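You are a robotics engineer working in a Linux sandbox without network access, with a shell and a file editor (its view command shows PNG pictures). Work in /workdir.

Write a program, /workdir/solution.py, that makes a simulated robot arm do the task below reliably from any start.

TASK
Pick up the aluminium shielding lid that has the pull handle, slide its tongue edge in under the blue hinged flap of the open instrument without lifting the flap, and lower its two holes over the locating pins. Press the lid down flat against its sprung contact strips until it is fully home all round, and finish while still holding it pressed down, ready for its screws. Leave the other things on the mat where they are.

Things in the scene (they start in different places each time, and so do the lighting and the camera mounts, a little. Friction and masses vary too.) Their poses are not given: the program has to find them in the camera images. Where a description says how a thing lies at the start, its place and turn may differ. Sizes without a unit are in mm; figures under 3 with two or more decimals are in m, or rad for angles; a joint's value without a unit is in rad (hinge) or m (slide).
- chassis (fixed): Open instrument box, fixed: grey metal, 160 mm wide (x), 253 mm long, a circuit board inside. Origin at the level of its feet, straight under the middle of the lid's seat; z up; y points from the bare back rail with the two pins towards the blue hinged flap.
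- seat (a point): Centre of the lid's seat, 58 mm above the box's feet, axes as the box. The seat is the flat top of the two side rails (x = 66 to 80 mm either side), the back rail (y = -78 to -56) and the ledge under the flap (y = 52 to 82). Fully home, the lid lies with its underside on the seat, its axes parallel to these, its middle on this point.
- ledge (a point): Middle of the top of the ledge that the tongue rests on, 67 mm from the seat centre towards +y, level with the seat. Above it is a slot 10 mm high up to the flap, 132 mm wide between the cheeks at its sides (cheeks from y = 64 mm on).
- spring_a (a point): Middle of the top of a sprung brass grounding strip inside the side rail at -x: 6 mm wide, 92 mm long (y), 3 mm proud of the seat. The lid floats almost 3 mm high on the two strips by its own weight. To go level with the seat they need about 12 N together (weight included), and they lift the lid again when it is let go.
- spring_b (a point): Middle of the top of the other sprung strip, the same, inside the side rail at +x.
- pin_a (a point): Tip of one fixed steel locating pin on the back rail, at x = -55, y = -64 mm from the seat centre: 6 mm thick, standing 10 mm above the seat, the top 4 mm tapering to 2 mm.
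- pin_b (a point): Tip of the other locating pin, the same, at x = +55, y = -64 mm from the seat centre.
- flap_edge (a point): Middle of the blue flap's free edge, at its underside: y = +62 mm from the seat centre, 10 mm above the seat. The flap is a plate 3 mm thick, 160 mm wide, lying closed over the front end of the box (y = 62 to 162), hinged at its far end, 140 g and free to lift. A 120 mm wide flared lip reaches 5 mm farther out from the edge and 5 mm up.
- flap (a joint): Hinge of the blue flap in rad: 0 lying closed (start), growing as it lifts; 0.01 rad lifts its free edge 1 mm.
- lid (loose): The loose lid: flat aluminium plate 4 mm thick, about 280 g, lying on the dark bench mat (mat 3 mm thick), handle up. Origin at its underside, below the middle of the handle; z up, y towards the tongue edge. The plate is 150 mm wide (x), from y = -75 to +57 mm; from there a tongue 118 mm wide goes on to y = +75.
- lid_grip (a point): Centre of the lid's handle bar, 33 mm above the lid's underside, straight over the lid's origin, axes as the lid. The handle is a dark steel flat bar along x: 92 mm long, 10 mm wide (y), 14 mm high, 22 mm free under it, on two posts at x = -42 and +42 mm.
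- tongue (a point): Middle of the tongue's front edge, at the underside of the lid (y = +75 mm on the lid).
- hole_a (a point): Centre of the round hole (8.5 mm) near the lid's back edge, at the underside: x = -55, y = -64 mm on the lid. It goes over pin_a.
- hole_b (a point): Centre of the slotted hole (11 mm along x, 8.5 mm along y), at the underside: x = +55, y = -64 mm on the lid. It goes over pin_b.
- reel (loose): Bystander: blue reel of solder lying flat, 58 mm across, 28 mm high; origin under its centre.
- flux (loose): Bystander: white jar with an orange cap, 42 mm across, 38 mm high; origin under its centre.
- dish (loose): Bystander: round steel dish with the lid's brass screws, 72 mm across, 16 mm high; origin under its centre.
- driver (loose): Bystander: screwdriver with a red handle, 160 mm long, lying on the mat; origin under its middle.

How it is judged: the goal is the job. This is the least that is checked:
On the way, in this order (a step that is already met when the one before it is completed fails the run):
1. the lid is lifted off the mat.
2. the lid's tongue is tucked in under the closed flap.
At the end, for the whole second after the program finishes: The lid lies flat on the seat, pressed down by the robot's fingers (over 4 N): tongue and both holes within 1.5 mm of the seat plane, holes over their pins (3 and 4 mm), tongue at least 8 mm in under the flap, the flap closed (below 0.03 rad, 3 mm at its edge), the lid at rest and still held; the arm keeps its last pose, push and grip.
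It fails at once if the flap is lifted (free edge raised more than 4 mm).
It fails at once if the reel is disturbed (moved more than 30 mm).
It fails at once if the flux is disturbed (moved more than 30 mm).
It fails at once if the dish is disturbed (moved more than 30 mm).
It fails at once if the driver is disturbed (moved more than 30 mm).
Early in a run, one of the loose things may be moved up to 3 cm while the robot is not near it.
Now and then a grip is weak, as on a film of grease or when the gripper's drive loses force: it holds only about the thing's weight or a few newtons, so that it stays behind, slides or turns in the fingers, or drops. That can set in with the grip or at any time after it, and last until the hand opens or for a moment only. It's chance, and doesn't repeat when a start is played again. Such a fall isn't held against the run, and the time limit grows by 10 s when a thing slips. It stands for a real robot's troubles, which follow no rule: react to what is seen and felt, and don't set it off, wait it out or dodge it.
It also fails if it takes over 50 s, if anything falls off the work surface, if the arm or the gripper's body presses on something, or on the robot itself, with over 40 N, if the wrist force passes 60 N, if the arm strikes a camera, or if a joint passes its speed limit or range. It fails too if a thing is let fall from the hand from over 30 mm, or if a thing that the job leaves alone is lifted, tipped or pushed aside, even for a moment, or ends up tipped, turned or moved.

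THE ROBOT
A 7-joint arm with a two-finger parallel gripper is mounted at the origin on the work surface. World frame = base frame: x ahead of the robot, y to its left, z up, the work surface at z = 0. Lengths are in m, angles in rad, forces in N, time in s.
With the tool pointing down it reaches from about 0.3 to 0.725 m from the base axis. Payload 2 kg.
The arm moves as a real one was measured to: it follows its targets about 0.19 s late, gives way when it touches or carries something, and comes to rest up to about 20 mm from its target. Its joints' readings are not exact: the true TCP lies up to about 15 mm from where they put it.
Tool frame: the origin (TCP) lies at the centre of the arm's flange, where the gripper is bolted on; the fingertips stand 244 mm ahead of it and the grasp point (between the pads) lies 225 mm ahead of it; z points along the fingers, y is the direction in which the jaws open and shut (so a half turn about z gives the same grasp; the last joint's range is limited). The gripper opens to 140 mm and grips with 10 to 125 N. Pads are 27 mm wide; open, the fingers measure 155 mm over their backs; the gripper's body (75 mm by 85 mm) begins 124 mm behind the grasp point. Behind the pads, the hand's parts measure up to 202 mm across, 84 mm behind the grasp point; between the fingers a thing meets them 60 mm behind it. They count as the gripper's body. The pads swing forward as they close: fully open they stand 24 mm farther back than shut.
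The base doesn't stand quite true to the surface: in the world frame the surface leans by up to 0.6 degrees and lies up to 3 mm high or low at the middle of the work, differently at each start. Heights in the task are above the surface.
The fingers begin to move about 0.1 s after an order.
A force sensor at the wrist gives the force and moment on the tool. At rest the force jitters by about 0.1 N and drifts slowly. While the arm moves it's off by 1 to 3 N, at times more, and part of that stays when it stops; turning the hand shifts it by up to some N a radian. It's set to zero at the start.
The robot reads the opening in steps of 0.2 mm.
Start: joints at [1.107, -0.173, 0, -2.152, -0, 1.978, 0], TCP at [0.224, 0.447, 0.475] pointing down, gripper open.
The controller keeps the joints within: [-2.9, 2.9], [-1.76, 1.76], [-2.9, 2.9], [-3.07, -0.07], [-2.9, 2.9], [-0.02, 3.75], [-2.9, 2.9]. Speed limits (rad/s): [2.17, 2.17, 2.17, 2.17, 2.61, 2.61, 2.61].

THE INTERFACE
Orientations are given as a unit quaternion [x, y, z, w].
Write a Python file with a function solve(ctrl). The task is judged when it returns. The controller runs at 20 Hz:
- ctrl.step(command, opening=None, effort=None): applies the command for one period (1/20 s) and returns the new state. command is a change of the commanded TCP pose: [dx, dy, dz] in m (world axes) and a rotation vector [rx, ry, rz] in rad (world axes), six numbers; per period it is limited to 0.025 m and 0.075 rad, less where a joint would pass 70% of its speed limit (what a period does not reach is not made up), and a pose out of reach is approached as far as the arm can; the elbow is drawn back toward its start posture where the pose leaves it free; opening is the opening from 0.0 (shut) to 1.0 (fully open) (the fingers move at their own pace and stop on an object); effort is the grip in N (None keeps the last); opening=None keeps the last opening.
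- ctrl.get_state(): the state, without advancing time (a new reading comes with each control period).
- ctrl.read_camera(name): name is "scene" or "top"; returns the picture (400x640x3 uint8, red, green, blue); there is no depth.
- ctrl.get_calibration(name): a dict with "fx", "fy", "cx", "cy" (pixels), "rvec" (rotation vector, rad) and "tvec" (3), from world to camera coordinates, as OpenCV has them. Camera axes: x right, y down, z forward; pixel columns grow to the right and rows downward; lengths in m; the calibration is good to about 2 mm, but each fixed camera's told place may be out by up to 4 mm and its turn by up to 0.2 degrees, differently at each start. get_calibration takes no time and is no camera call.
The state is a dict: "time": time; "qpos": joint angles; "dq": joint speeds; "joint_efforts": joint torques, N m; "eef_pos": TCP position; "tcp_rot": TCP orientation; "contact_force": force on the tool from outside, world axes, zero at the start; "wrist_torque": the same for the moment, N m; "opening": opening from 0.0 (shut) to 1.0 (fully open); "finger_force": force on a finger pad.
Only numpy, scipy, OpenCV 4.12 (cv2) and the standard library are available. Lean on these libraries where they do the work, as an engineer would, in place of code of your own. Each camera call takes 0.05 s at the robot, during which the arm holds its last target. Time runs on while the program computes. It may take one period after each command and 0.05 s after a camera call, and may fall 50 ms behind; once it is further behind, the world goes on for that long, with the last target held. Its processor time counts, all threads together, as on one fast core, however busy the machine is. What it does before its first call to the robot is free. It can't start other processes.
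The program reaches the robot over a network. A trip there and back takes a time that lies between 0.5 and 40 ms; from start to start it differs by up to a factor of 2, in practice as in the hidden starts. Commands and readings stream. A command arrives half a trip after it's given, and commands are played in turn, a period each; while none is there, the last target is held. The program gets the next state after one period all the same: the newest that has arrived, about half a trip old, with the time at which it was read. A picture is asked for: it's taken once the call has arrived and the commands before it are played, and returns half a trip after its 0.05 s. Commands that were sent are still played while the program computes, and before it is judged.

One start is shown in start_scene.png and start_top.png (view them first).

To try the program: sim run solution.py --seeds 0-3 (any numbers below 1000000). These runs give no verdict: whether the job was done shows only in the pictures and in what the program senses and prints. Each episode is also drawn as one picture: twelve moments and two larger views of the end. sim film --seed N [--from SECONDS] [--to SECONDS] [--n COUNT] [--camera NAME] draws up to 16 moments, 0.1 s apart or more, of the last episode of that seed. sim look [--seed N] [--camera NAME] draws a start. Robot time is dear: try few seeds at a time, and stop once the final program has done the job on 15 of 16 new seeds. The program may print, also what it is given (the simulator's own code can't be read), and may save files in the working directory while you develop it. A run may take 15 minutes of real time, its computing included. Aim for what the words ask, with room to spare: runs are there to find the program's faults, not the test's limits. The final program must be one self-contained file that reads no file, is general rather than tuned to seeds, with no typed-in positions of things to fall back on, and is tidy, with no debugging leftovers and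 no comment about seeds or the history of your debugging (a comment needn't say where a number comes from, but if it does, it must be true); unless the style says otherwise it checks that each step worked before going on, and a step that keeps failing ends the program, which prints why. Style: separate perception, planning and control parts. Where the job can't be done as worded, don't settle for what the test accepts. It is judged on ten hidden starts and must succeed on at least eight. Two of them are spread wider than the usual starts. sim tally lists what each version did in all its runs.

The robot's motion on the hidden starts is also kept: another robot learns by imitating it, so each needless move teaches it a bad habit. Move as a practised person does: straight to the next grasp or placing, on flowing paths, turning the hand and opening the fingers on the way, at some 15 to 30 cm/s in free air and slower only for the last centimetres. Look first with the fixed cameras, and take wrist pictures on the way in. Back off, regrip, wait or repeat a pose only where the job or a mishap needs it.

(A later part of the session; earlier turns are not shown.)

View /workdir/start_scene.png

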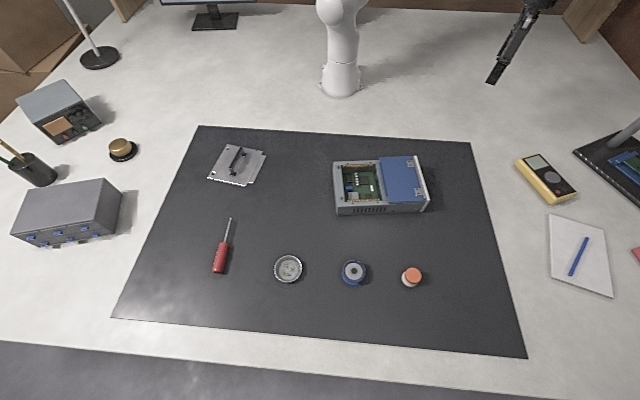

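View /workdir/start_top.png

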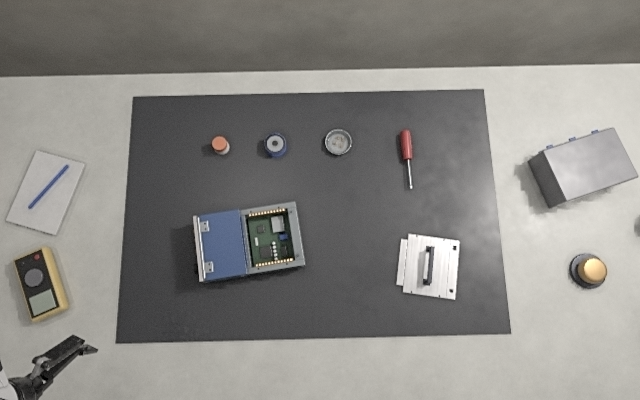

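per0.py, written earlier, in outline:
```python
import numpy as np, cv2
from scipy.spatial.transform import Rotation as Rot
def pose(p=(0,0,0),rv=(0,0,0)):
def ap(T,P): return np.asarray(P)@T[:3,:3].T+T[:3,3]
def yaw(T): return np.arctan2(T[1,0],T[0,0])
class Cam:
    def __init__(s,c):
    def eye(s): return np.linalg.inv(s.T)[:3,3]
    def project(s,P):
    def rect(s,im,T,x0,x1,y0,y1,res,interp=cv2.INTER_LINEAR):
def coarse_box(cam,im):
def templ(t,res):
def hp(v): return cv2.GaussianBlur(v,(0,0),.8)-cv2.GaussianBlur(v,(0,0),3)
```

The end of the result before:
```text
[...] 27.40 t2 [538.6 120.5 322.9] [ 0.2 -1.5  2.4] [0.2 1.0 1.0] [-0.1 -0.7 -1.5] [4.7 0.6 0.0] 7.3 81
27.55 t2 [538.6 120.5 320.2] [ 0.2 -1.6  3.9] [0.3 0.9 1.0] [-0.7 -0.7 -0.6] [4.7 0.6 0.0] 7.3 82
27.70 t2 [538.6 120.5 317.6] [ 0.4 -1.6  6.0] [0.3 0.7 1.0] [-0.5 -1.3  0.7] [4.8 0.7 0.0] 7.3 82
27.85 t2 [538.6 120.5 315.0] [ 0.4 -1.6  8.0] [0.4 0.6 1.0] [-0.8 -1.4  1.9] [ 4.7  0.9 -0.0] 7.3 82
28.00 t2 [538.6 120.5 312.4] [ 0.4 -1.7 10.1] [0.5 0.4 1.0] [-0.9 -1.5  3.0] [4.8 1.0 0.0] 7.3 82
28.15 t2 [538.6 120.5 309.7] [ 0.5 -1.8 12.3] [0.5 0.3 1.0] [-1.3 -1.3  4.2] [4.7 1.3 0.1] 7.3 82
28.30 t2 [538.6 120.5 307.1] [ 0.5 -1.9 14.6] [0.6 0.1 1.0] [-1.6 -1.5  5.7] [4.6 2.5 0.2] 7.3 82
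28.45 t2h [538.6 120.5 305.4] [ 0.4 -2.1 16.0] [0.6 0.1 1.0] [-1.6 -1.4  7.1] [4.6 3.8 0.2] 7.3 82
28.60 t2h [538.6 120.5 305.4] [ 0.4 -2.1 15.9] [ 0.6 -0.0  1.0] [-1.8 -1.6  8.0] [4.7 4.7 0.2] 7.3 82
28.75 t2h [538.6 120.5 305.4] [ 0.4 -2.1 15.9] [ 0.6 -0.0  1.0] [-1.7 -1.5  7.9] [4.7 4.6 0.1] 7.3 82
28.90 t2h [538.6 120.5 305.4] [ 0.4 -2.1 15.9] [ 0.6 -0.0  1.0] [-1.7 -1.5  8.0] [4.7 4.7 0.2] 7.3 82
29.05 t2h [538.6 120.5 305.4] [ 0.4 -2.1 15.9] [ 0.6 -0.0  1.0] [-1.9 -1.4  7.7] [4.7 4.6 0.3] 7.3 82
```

```bash
cd /workdir; cat > v3.py <<'E'
from per0 import *
import pickle,sys
cal,log,shots,B,L=pickle.load(open(sys.argv[1],'rb'))
rows=[]
for tag,ims,s in shots:
    if tag in('above','closed','hover3','t2'):
        p=s['eef_pos']+Rot.from_quat(s['tcp_rot']).apply([0,0,.225]);r=[]
        for n in ims:
            c=Cam(cal[n]).project(p);im=cv2.getRectSubPix(ims[n],(130,130),tuple(np.round(c)+.5));im=cv2.resize(im,None,fx=4,fy=4,interpolation=cv2.INTER_CUBIC)
            cv2.circle(im,(258,258),2,(255,0,0),-1);r.append(im[:,:,::-1])
        rows.append(np.vstack(r))
cv2.imwrite('pics/z.png',np.hstack(rows))
E
python3 v3.py data/e1_0.pkl
```

View /workdir/pics/z.png

View /workdir/pics/film_13_3.png

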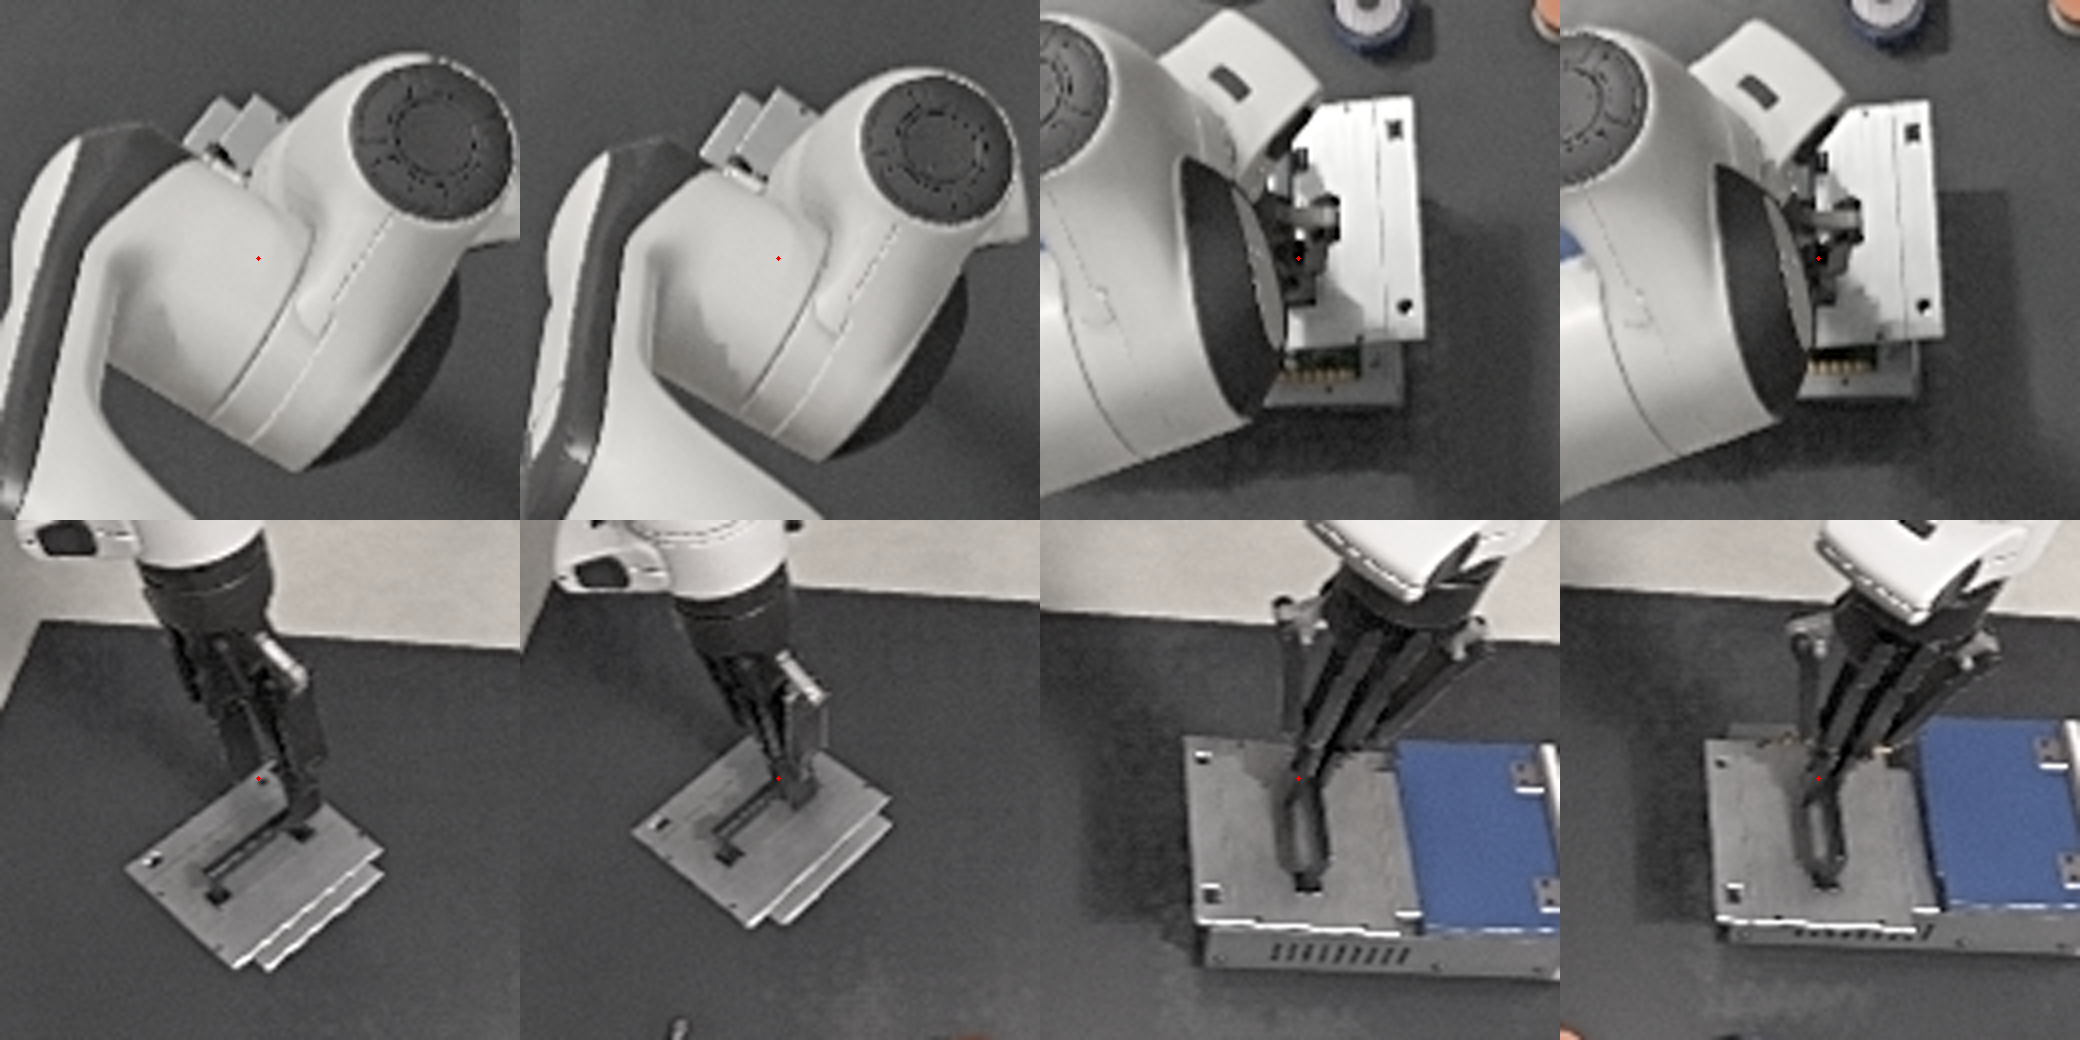

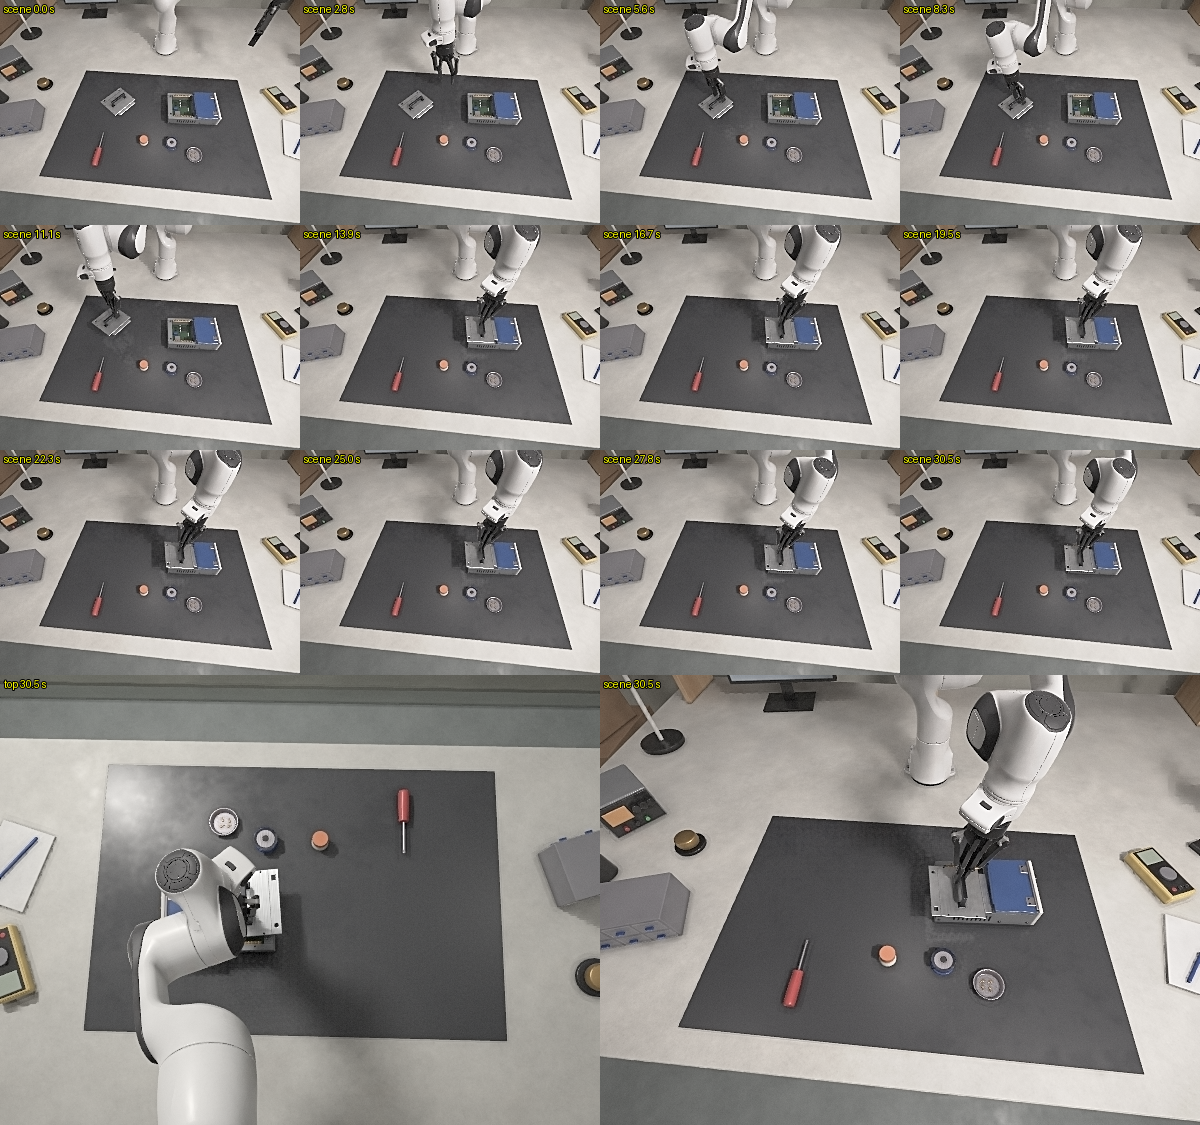

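```bash
cd /workdir; cat > v4.py <<'E'
from per0 import *
import pickle,sys
out={n:[] for n in('top','scene')}
for k in range(12):
    d=pickle.load(open(f"data/start{k}.pkl","rb"));s=d['state']
    T=pose(s['eef_pos'],Rot.from_quat(s['tcp_rot']).as_rotvec())
    for n in out:
        cam=Cam(d[n+'_cal']);c=np.round(cam.project(ap(T,[0,-.03 if n=='top' else 0,.17])))
        im=cv2.resize(cv2.getRectSubPix(d[n][0],(81,81),tuple(c)),None,fx=4,fy=4,interpolation=cv2.INTER_CUBIC)
        for sg in(1,-1):
            P=[(x,sg*y,z) for y in(.07,) for x,z in((-.0135,.155),(-.0135,.22),(.0135,.22),(.0135,.155))]
            q=((cam.project(ap(T,P))-c+40.5)*4-.5);cv2.polylines(im,[q.round().astype(np.int32)],True,(255,0,0) if sg>0 else (0,255,0))
        out[n].append(im[:,:,::-1])
cv2.imwrite('pics/z.png',np.vstack([np.hstack(out[n][i:i+6]) for n in out for i in(0,6)]))
E
python3 v4.py
```

View /workdir/pics/z.png

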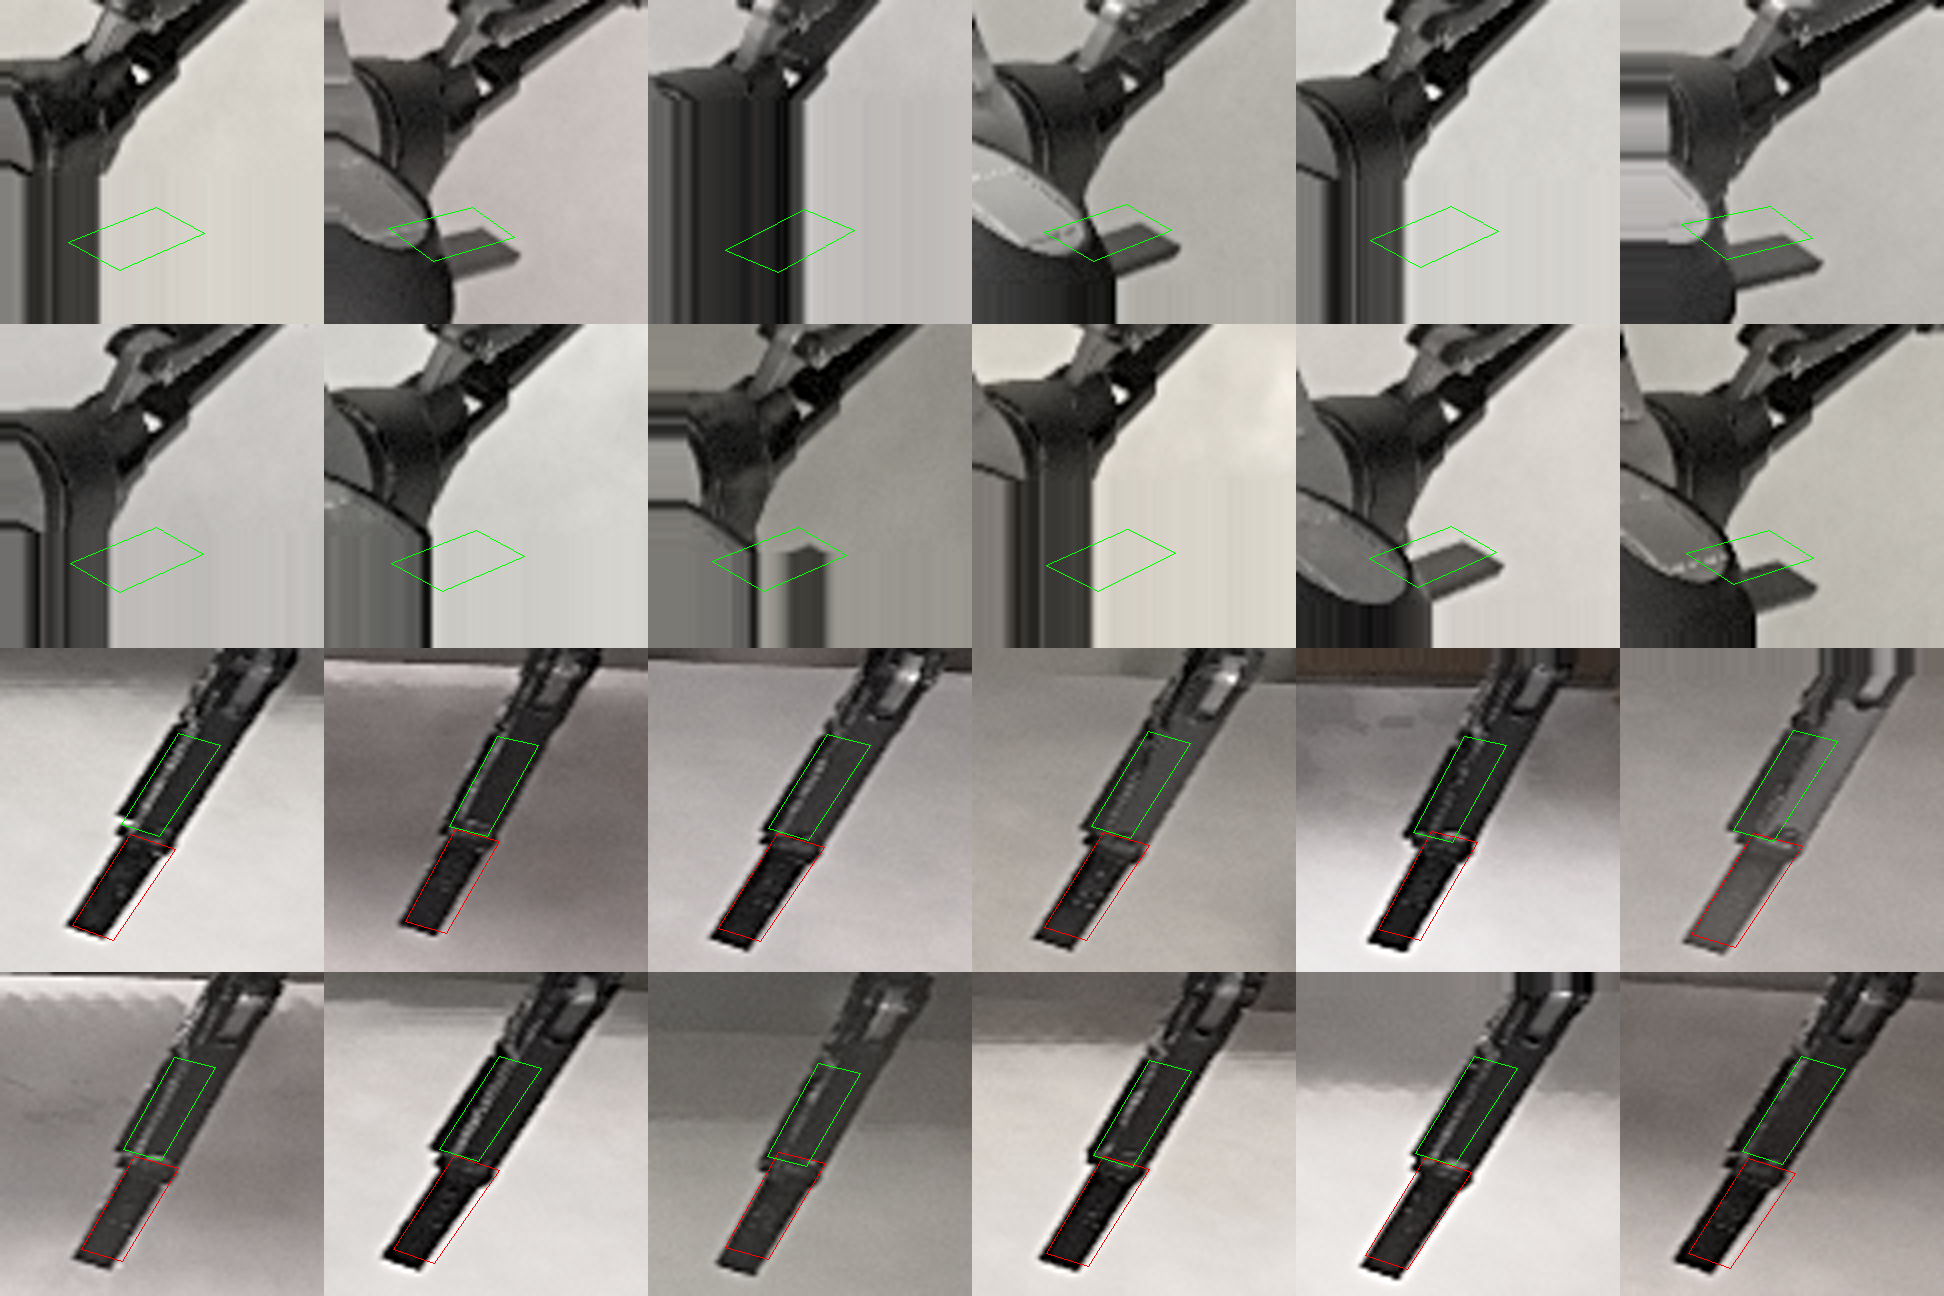

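```bash
cd /workdir; cat > per1.py <<'E'
from per0 import *
GREY,BLUE,BRASS=0,1,2
class View:
    def __init__(s,cam,rgb):
        s.cam=cam;s.rgb=rgb
        r,g,b=cv2.split(rgb.astype(np.float32))
        grey=cv2.GaussianBlur(.3*r+.55*g+.15*b,(0,0),.6)
        s.level=cv2.GaussianBlur(grey,(0,0),2)+15
        s.planes=[grey,cv2.GaussianBlur(b-r,(0,0),.6)]
        s.dark=(cv2.GaussianBlur(grey,(0,0),2.2)-cv2.GaussianBlur(grey,(0,0),.6))/s.level
def sample(im,uv):
    uv=uv.astype(np.float32);return cv2.remap(im,uv.reshape(len(uv),-1,2),None,cv2.INTER_CUBIC,borderMode=cv2.BORDER_REPLICATE).reshape(uv.shape[:-1])
class Shape:
    def __init__(s,edges,dots):
        rows=[]
        for k,(a,b,z,wall,ch,pol) in enumerate(edges):
            a,b=np.array(a,float),np.array(b,float);l=np.linalg.norm(b-a);n=max(2,round(l/6));t=(b-a)/l
            for u in np.linspace(3,l-3,n): rows.append([*(a+u*t),z,*t,0,wall,ch,pol,k])
        r=np.array(rows);s.P=r[:,:3]*MM;s.t=r[:,3:6];s.out=np.cross(s.t,[0,0,1]);s.wall=r[:,6]*MM;s.ch=r[:,7];s.pol=r[:,8];s.id=r[:,9].astype(int)
        d=np.array(dots,float);s.D=d[:,:3]*MM;s.Dw=d[:,3]
    def lay(s,T,cam):
        eye=ap(np.linalg.inv(T),cam.eye);ray=eye-s.P
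        slope=np.maximum((ray*s.out).sum(1)/ray[:,2],0)
        P=s.P-np.outer((slope>0)*np.where(s.wall<.01,s.wall/2,0),[0,0,1])
        X=ap(T,P);uv=cam.project(X);d=cam.project(ap(T,P+s.t*MM))-uv;d/=np.linalg.norm(d,axis=1,keepdims=True)
        return X,uv,np.c_[-d[:,1],d[:,0]],slope
LID=Shape([(a/MM,b/MM,4,4,GREY,0) for a,b in zip(OUT,np.roll(OUT,-1,0))],[(-55,-64,3,1),(55,-64,3,1)])
BOX=Shape([((-80,-78),(80,-78),0,58,GREY,0),((80,-78),(80,52),0,58,GREY,0),((-80,52),(-80,-78),0,58,GREY,0),((58,-56),(-58,-56),0,58,GREY,1),
 ((80,64),(80,155),13,3,BLUE,1),((-80,155),(-80,64),13,3,BLUE,1),((-58,57),(58,57),17,0,BLUE,1)],[(-55,-64,4,.5),(55,-64,4,.5)])
def jac(cam,X,c):
    q=ap(cam.T,X);R=cam.T[:3,:3]
    A=(R[None,:2]-(q[:,:2]/q[:,2:])[:,:,None]*R[2])*(cam.f/q[:,2:])[:,:,None]
    return np.concatenate([A,np.cross((X-c)[:,None],A)],2)
def measure(sh,T,v,reach):
    X,uv,n,slope=sh.lay(T,v.cam);o=np.arange(-reach-.5,reach+.51,.25)
    pts=uv[:,None]+o[None,:,None]*n[:,None]
    prof=np.where(sh.ch[:,None]==GREY,sample(v.planes[0],pts),sample(v.planes[1],pts))
    g=prof[:,:-4]-prof[:,4:];o=o[2:-2]
    g=np.where(sh.pol[:,None]==0,abs(g),g)
    i=np.clip(np.argmax(g*np.exp(-.5*(o/reach)**2),1),1,len(o)-2);k=np.arange(len(g))
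    for _ in range(2): i=np.clip(i+np.where(g[k,i+1]>g[k,i],1,np.where(g[k,i-1]>g[k,i],-1,0)),1,len(o)-2)
    a,b,c=g[k,i-1],g[k,i],g[k,i+1];ok=(b>=a)&(b>=c)&(b>4)
    r=o[i]+.125*(a-c)/np.minimum(a+c-2*b,-1e-6)*ok
    w=ok*np.minimum(b/14,1)/(.6+1.5*slope*(sh.wall>0))
    J=np.einsum('ni,nij->nj',n,jac(v.cam,X,T[:3,3]))
    XD=ap(T,sh.D);c=v.cam.project(XD);o=np.arange(-reach-1,reach+1.01,.25);grid=np.stack(np.meshgrid(o,o),-1).reshape(-1,2)
    d=sample(v.dark,c[:,None]+grid);pk=np.argmax(d*np.exp(-.5*(grid**2).sum(1)/(reach+1)**2),1);top=d[np.arange(len(d)),pk]
    m=np.maximum(d-.6*top[:,None],0)*(np.linalg.norm(grid-grid[pk][:,None],axis=2)<2.2)
    rd=m@grid/(m.sum(1,keepdims=True)+1e-9);wd=sh.Dw*np.clip((top-.03)/.08,0,1)/.3
    return np.r_[J,jac(v.cam,XD,T[:3,3]).reshape(-1,6)],np.r_[r,rd.ravel()],np.r_[w,np.repeat(wd,2)]
def nudge(T,d):
    M=pose(T[:3,3]+d[:3],d[3:]);M[:3,:3]=M[:3,:3]@T[:3,:3];return M
def diff(A,B): return np.r_[A[:3,3]-B[:3,3],cv2.Rodrigues(A[:3,:3]@B[:3,:3].T)[0].ravel()]
def fit(sh,T,views,sig,reaches=(3,2,1.5,1.5)):
    T0=T;W0=np.diag(1/np.square(sig))
    for reach in reaches:
        J,r,w=map(np.concatenate,zip(*[measure(sh,T,v,reach) for v in views]))
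        d=np.zeros(6)
        for c in(reach,reach/2,reach/3):
            ww=w**2/(1+((r-J@d)/c)**2)**2
            H=J.T*ww@J+W0;d=np.linalg.solve(H,J.T*ww@r+W0@diff(T0,T))
        T=nudge(T,d)
    return T,r-J@d,w
def search(sh,T,views,span):
    g=np.stack(np.meshgrid(*[np.arange(-s,s+1e-6,.0015) for s in span]),-1).reshape(-1,3);tot=0
    for v in views:
        sft=v.cam.project(T[:3,3]+g)-v.cam.project(T[:3,3]);m=int(abs(sft).max())+2
        X,uv,n,slope=sh.lay(T,v.cam);o=np.arange(-m,m+1.);grid=np.stack(np.meshgrid(o,o),-1).reshape(-1,2)
        sc=0
        for ch in set(sh.ch):
            k=sh.ch==ch;p=uv[k,None]+grid;e=sample(v.planes[int(ch)],p-.6*n[k,None])-sample(v.planes[int(ch)],p+.6*n[k,None])
            sc=sc+np.tanh(np.where(sh.pol[k,None]==0,abs(e),e)/20).sum(0)
        sc=sc+10*sh.Dw@np.tanh(sample(v.dark,v.cam.project(ap(T,sh.D))[:,None]+grid)/.2)
        tot=tot+sample(sc.reshape(len(o),-1).astype(np.float32),(sft+m)[None])[0]
    return pose(g[np.argmax(tot)])@T
E
cat > t2.py <<'E'
from per1 import *
import pickle,time
np.set_printoptions(precision=2,suppress=True,linewidth=200,floatmode='fixed')
A={'top':[],'scene':[]};R={'top':[],'scene':[]};AL={'top':[],'scene':[]}
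for k in range(12):
    d=pickle.load(open(f"data/start{k}.pkl","rb"));T=None;o=[];ol=[]
    for n in("top","scene"):
        cam=Cam(d[n+'_cal']);im=d[n][0];v=View(cam,im)
        if T is None:T=coarse_box(cam,im);L=coarse_lid(cam,im)[0]
        T=search(BOX,T,[v],(.021,.015,0))
        T,r,w=fit(BOX,T,[v],[.02,.02,1e-5,1e-5,1e-5,.05]);o.append(T)
        L=search(LID,L,[v],(.021,.015,0));L,rl,wl=fit(LID,L,[v],[.02,.02,1e-5,1e-5,1e-5,.1]);ol.append(L)
        N=len(BOX.id);R[n].append([np.median(r[:N][BOX.id==i]) for i in range(7)]+list(r[N:]))
        A[n].append(cam.rect(im,T,-.1,.1,-.1,.2,.0004,cv2.INTER_CUBIC).astype(float))
        AL[n].append(cam.rect(im,L@pose((0,0,.004)),-.1,.1,-.1,.1,.0004,cv2.INTER_CUBIC).astype(float))
    print(k,diff(*o)[[0,1,5]]*1e3,diff(*ol)[[0,1,5]]*1e3)
for n in R: print(n);print(np.array(R[n]));print(np.mean(R[n],0))
im=np.hstack([np.vstack([np.mean(A[n],0)[::-1],np.mean(AL[n],0)[::-1]]) for n in A])[:,:,::-1]
cv2.imwrite('pics/z.png',np.clip(im*1.3,0,255))
E
python3 t2.py
```

View /workdir/pics/z.png

```text
0 [13.94  1.87 -3.10] [10.56  4.00 -7.51]
1 [ 6.76 -2.04 -3.71] [  2.77  -0.40 -10.81]
2 [ 4.68 -2.07 -5.79] [ 3.05 -4.48 -4.68]
3 [-2.76 -2.47 -2.98] [-3.75 -3.52  2.71]
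4 [-4.77  6.09  0.43] [-5.16  5.83 -0.73]
5 [ 1.88 -2.17  0.62] [ 0.78 -2.36  0.31]
6 [-1.10 -2.97  4.15] [-0.13 -1.32 -1.08]
7 [ -0.56   0.35 -10.88] [-5.82  1.95 -9.10]
8 [-4.25 -0.13  1.06] [-2.68 -0.86  1.02]
9 [ 6.84 -0.76 -1.14] [ 7.20 -1.05 -3.89]
10 [ 0.52 -4.14 -4.31] [-0.66 -2.96 -8.00]
11 [-5.32  0.51 -2.07] [-4.90  0.61  1.42]
top
[[ 0.06  0.12  0.65  0.15  0.18  0.11  0.10  0.62  0.20  0.11  0.37]
 [ 0.09  0.16  0.15  0.09  0.17  0.09  0.25  0.69  0.21 -2.47 -2.42]
 [ 0.19  0.15  0.20  0.35  0.29  0.15 -0.23  0.16 -0.18  0.26  0.26]
 [ 0.14  0.10  0.17  0.27  0.23  0.16  0.41  0.38  0.32  0.45  0.12]
 [ 0.02  0.12  0.32  0.13  0.04 -0.08  0.42  0.48 -0.23  0.54  0.15]
 [ 0.00  0.18  0.28  0.07  0.07  0.02  0.14  0.05  0.46  0.26  0.43]
 [ 0.30  0.14  0.55  0.35  0.11 -0.04 -0.34  1.00 -0.13  0.72  0.11]
 [-0.01  0.04  0.24  0.19  0.20  0.11  0.31  0.48  0.02  0.34  0.28]
 [ 1.25  0.09  0.45  0.05  0.22  0.07  0.15  0.33 -0.10  0.41  0.06]
 [-0.01  0.02  0.13  1.17  0.14 -0.11  0.03  0.30 -0.17 -0.02  0.12]
 [ 0.08  0.12  0.42  0.13  0.15 -0.03  0.11  0.51  0.03  0.23  0.31]
 [ 0.63  0.03  1.00  0.34  0.08  0.01 -0.06  0.28 -0.13 -2.48 -2.47]]
[ 0.23  0.10  0.38  0.27  0.16  0.04  0.11  0.44  0.02 -0.14 -0.22]
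scene
[[ 0.08  0.99  0.10  0.47  0.60  0.02 -0.38 -0.40  0.46 -0.41  1.10]
 [ 0.08  0.93  0.04  0.24  0.74 -0.22 -0.50 -0.29  0.47 -0.31  1.01]
 [ 0.00  0.21  0.03  0.68 -0.08  0.13  0.07 -0.09  0.45 -0.14  0.30]
 [ 0.13 -0.44 -0.05  0.31 -0.76 -0.11  0.54 -0.09  0.31 -0.28 -0.15]
 [ 0.12 -0.01 -0.00  0.08  0.50  0.38  0.98  2.45 -1.32 -0.37  0.49]
 [ 0.04  0.39  0.08  0.42  0.01 -0.06  0.06  0.03  0.36  0.04  0.55]
 [-0.18 -0.03 -0.03 -0.35 -0.04  0.79  0.33 -0.59  0.07 -0.23  0.57]
 [ 0.08  0.22  0.03  0.59  0.34  0.15  0.42 -0.29  0.31 -0.31  0.43]
 [ 0.38  0.06  0.01  0.16 -0.03 -0.01 -0.04 -0.58  0.64  2.33 -1.22]
 [ 0.01  0.26  0.07  1.11  0.24  0.07  0.26 -0.24  0.46  0.14  0.75]
 [ 0.05  0.20  0.07  0.27  0.10  0.37  0.28 -0.33  0.28 -0.27  0.57]
 [-0.02 -0.31 -0.01 -0.06 -0.25 -0.15  0.05 -0.10  0.31 -0.07 -0.09]]
[ 0.06  0.20  0.03  0.33  0.11  0.11  0.17 -0.04  0.23  0.01  0.36]
[ WARN:0@2.279] global loadsave.cpp:1063 imwrite_ Unsupported depth image for selected encoder is fallbacked to CV_8U.
```

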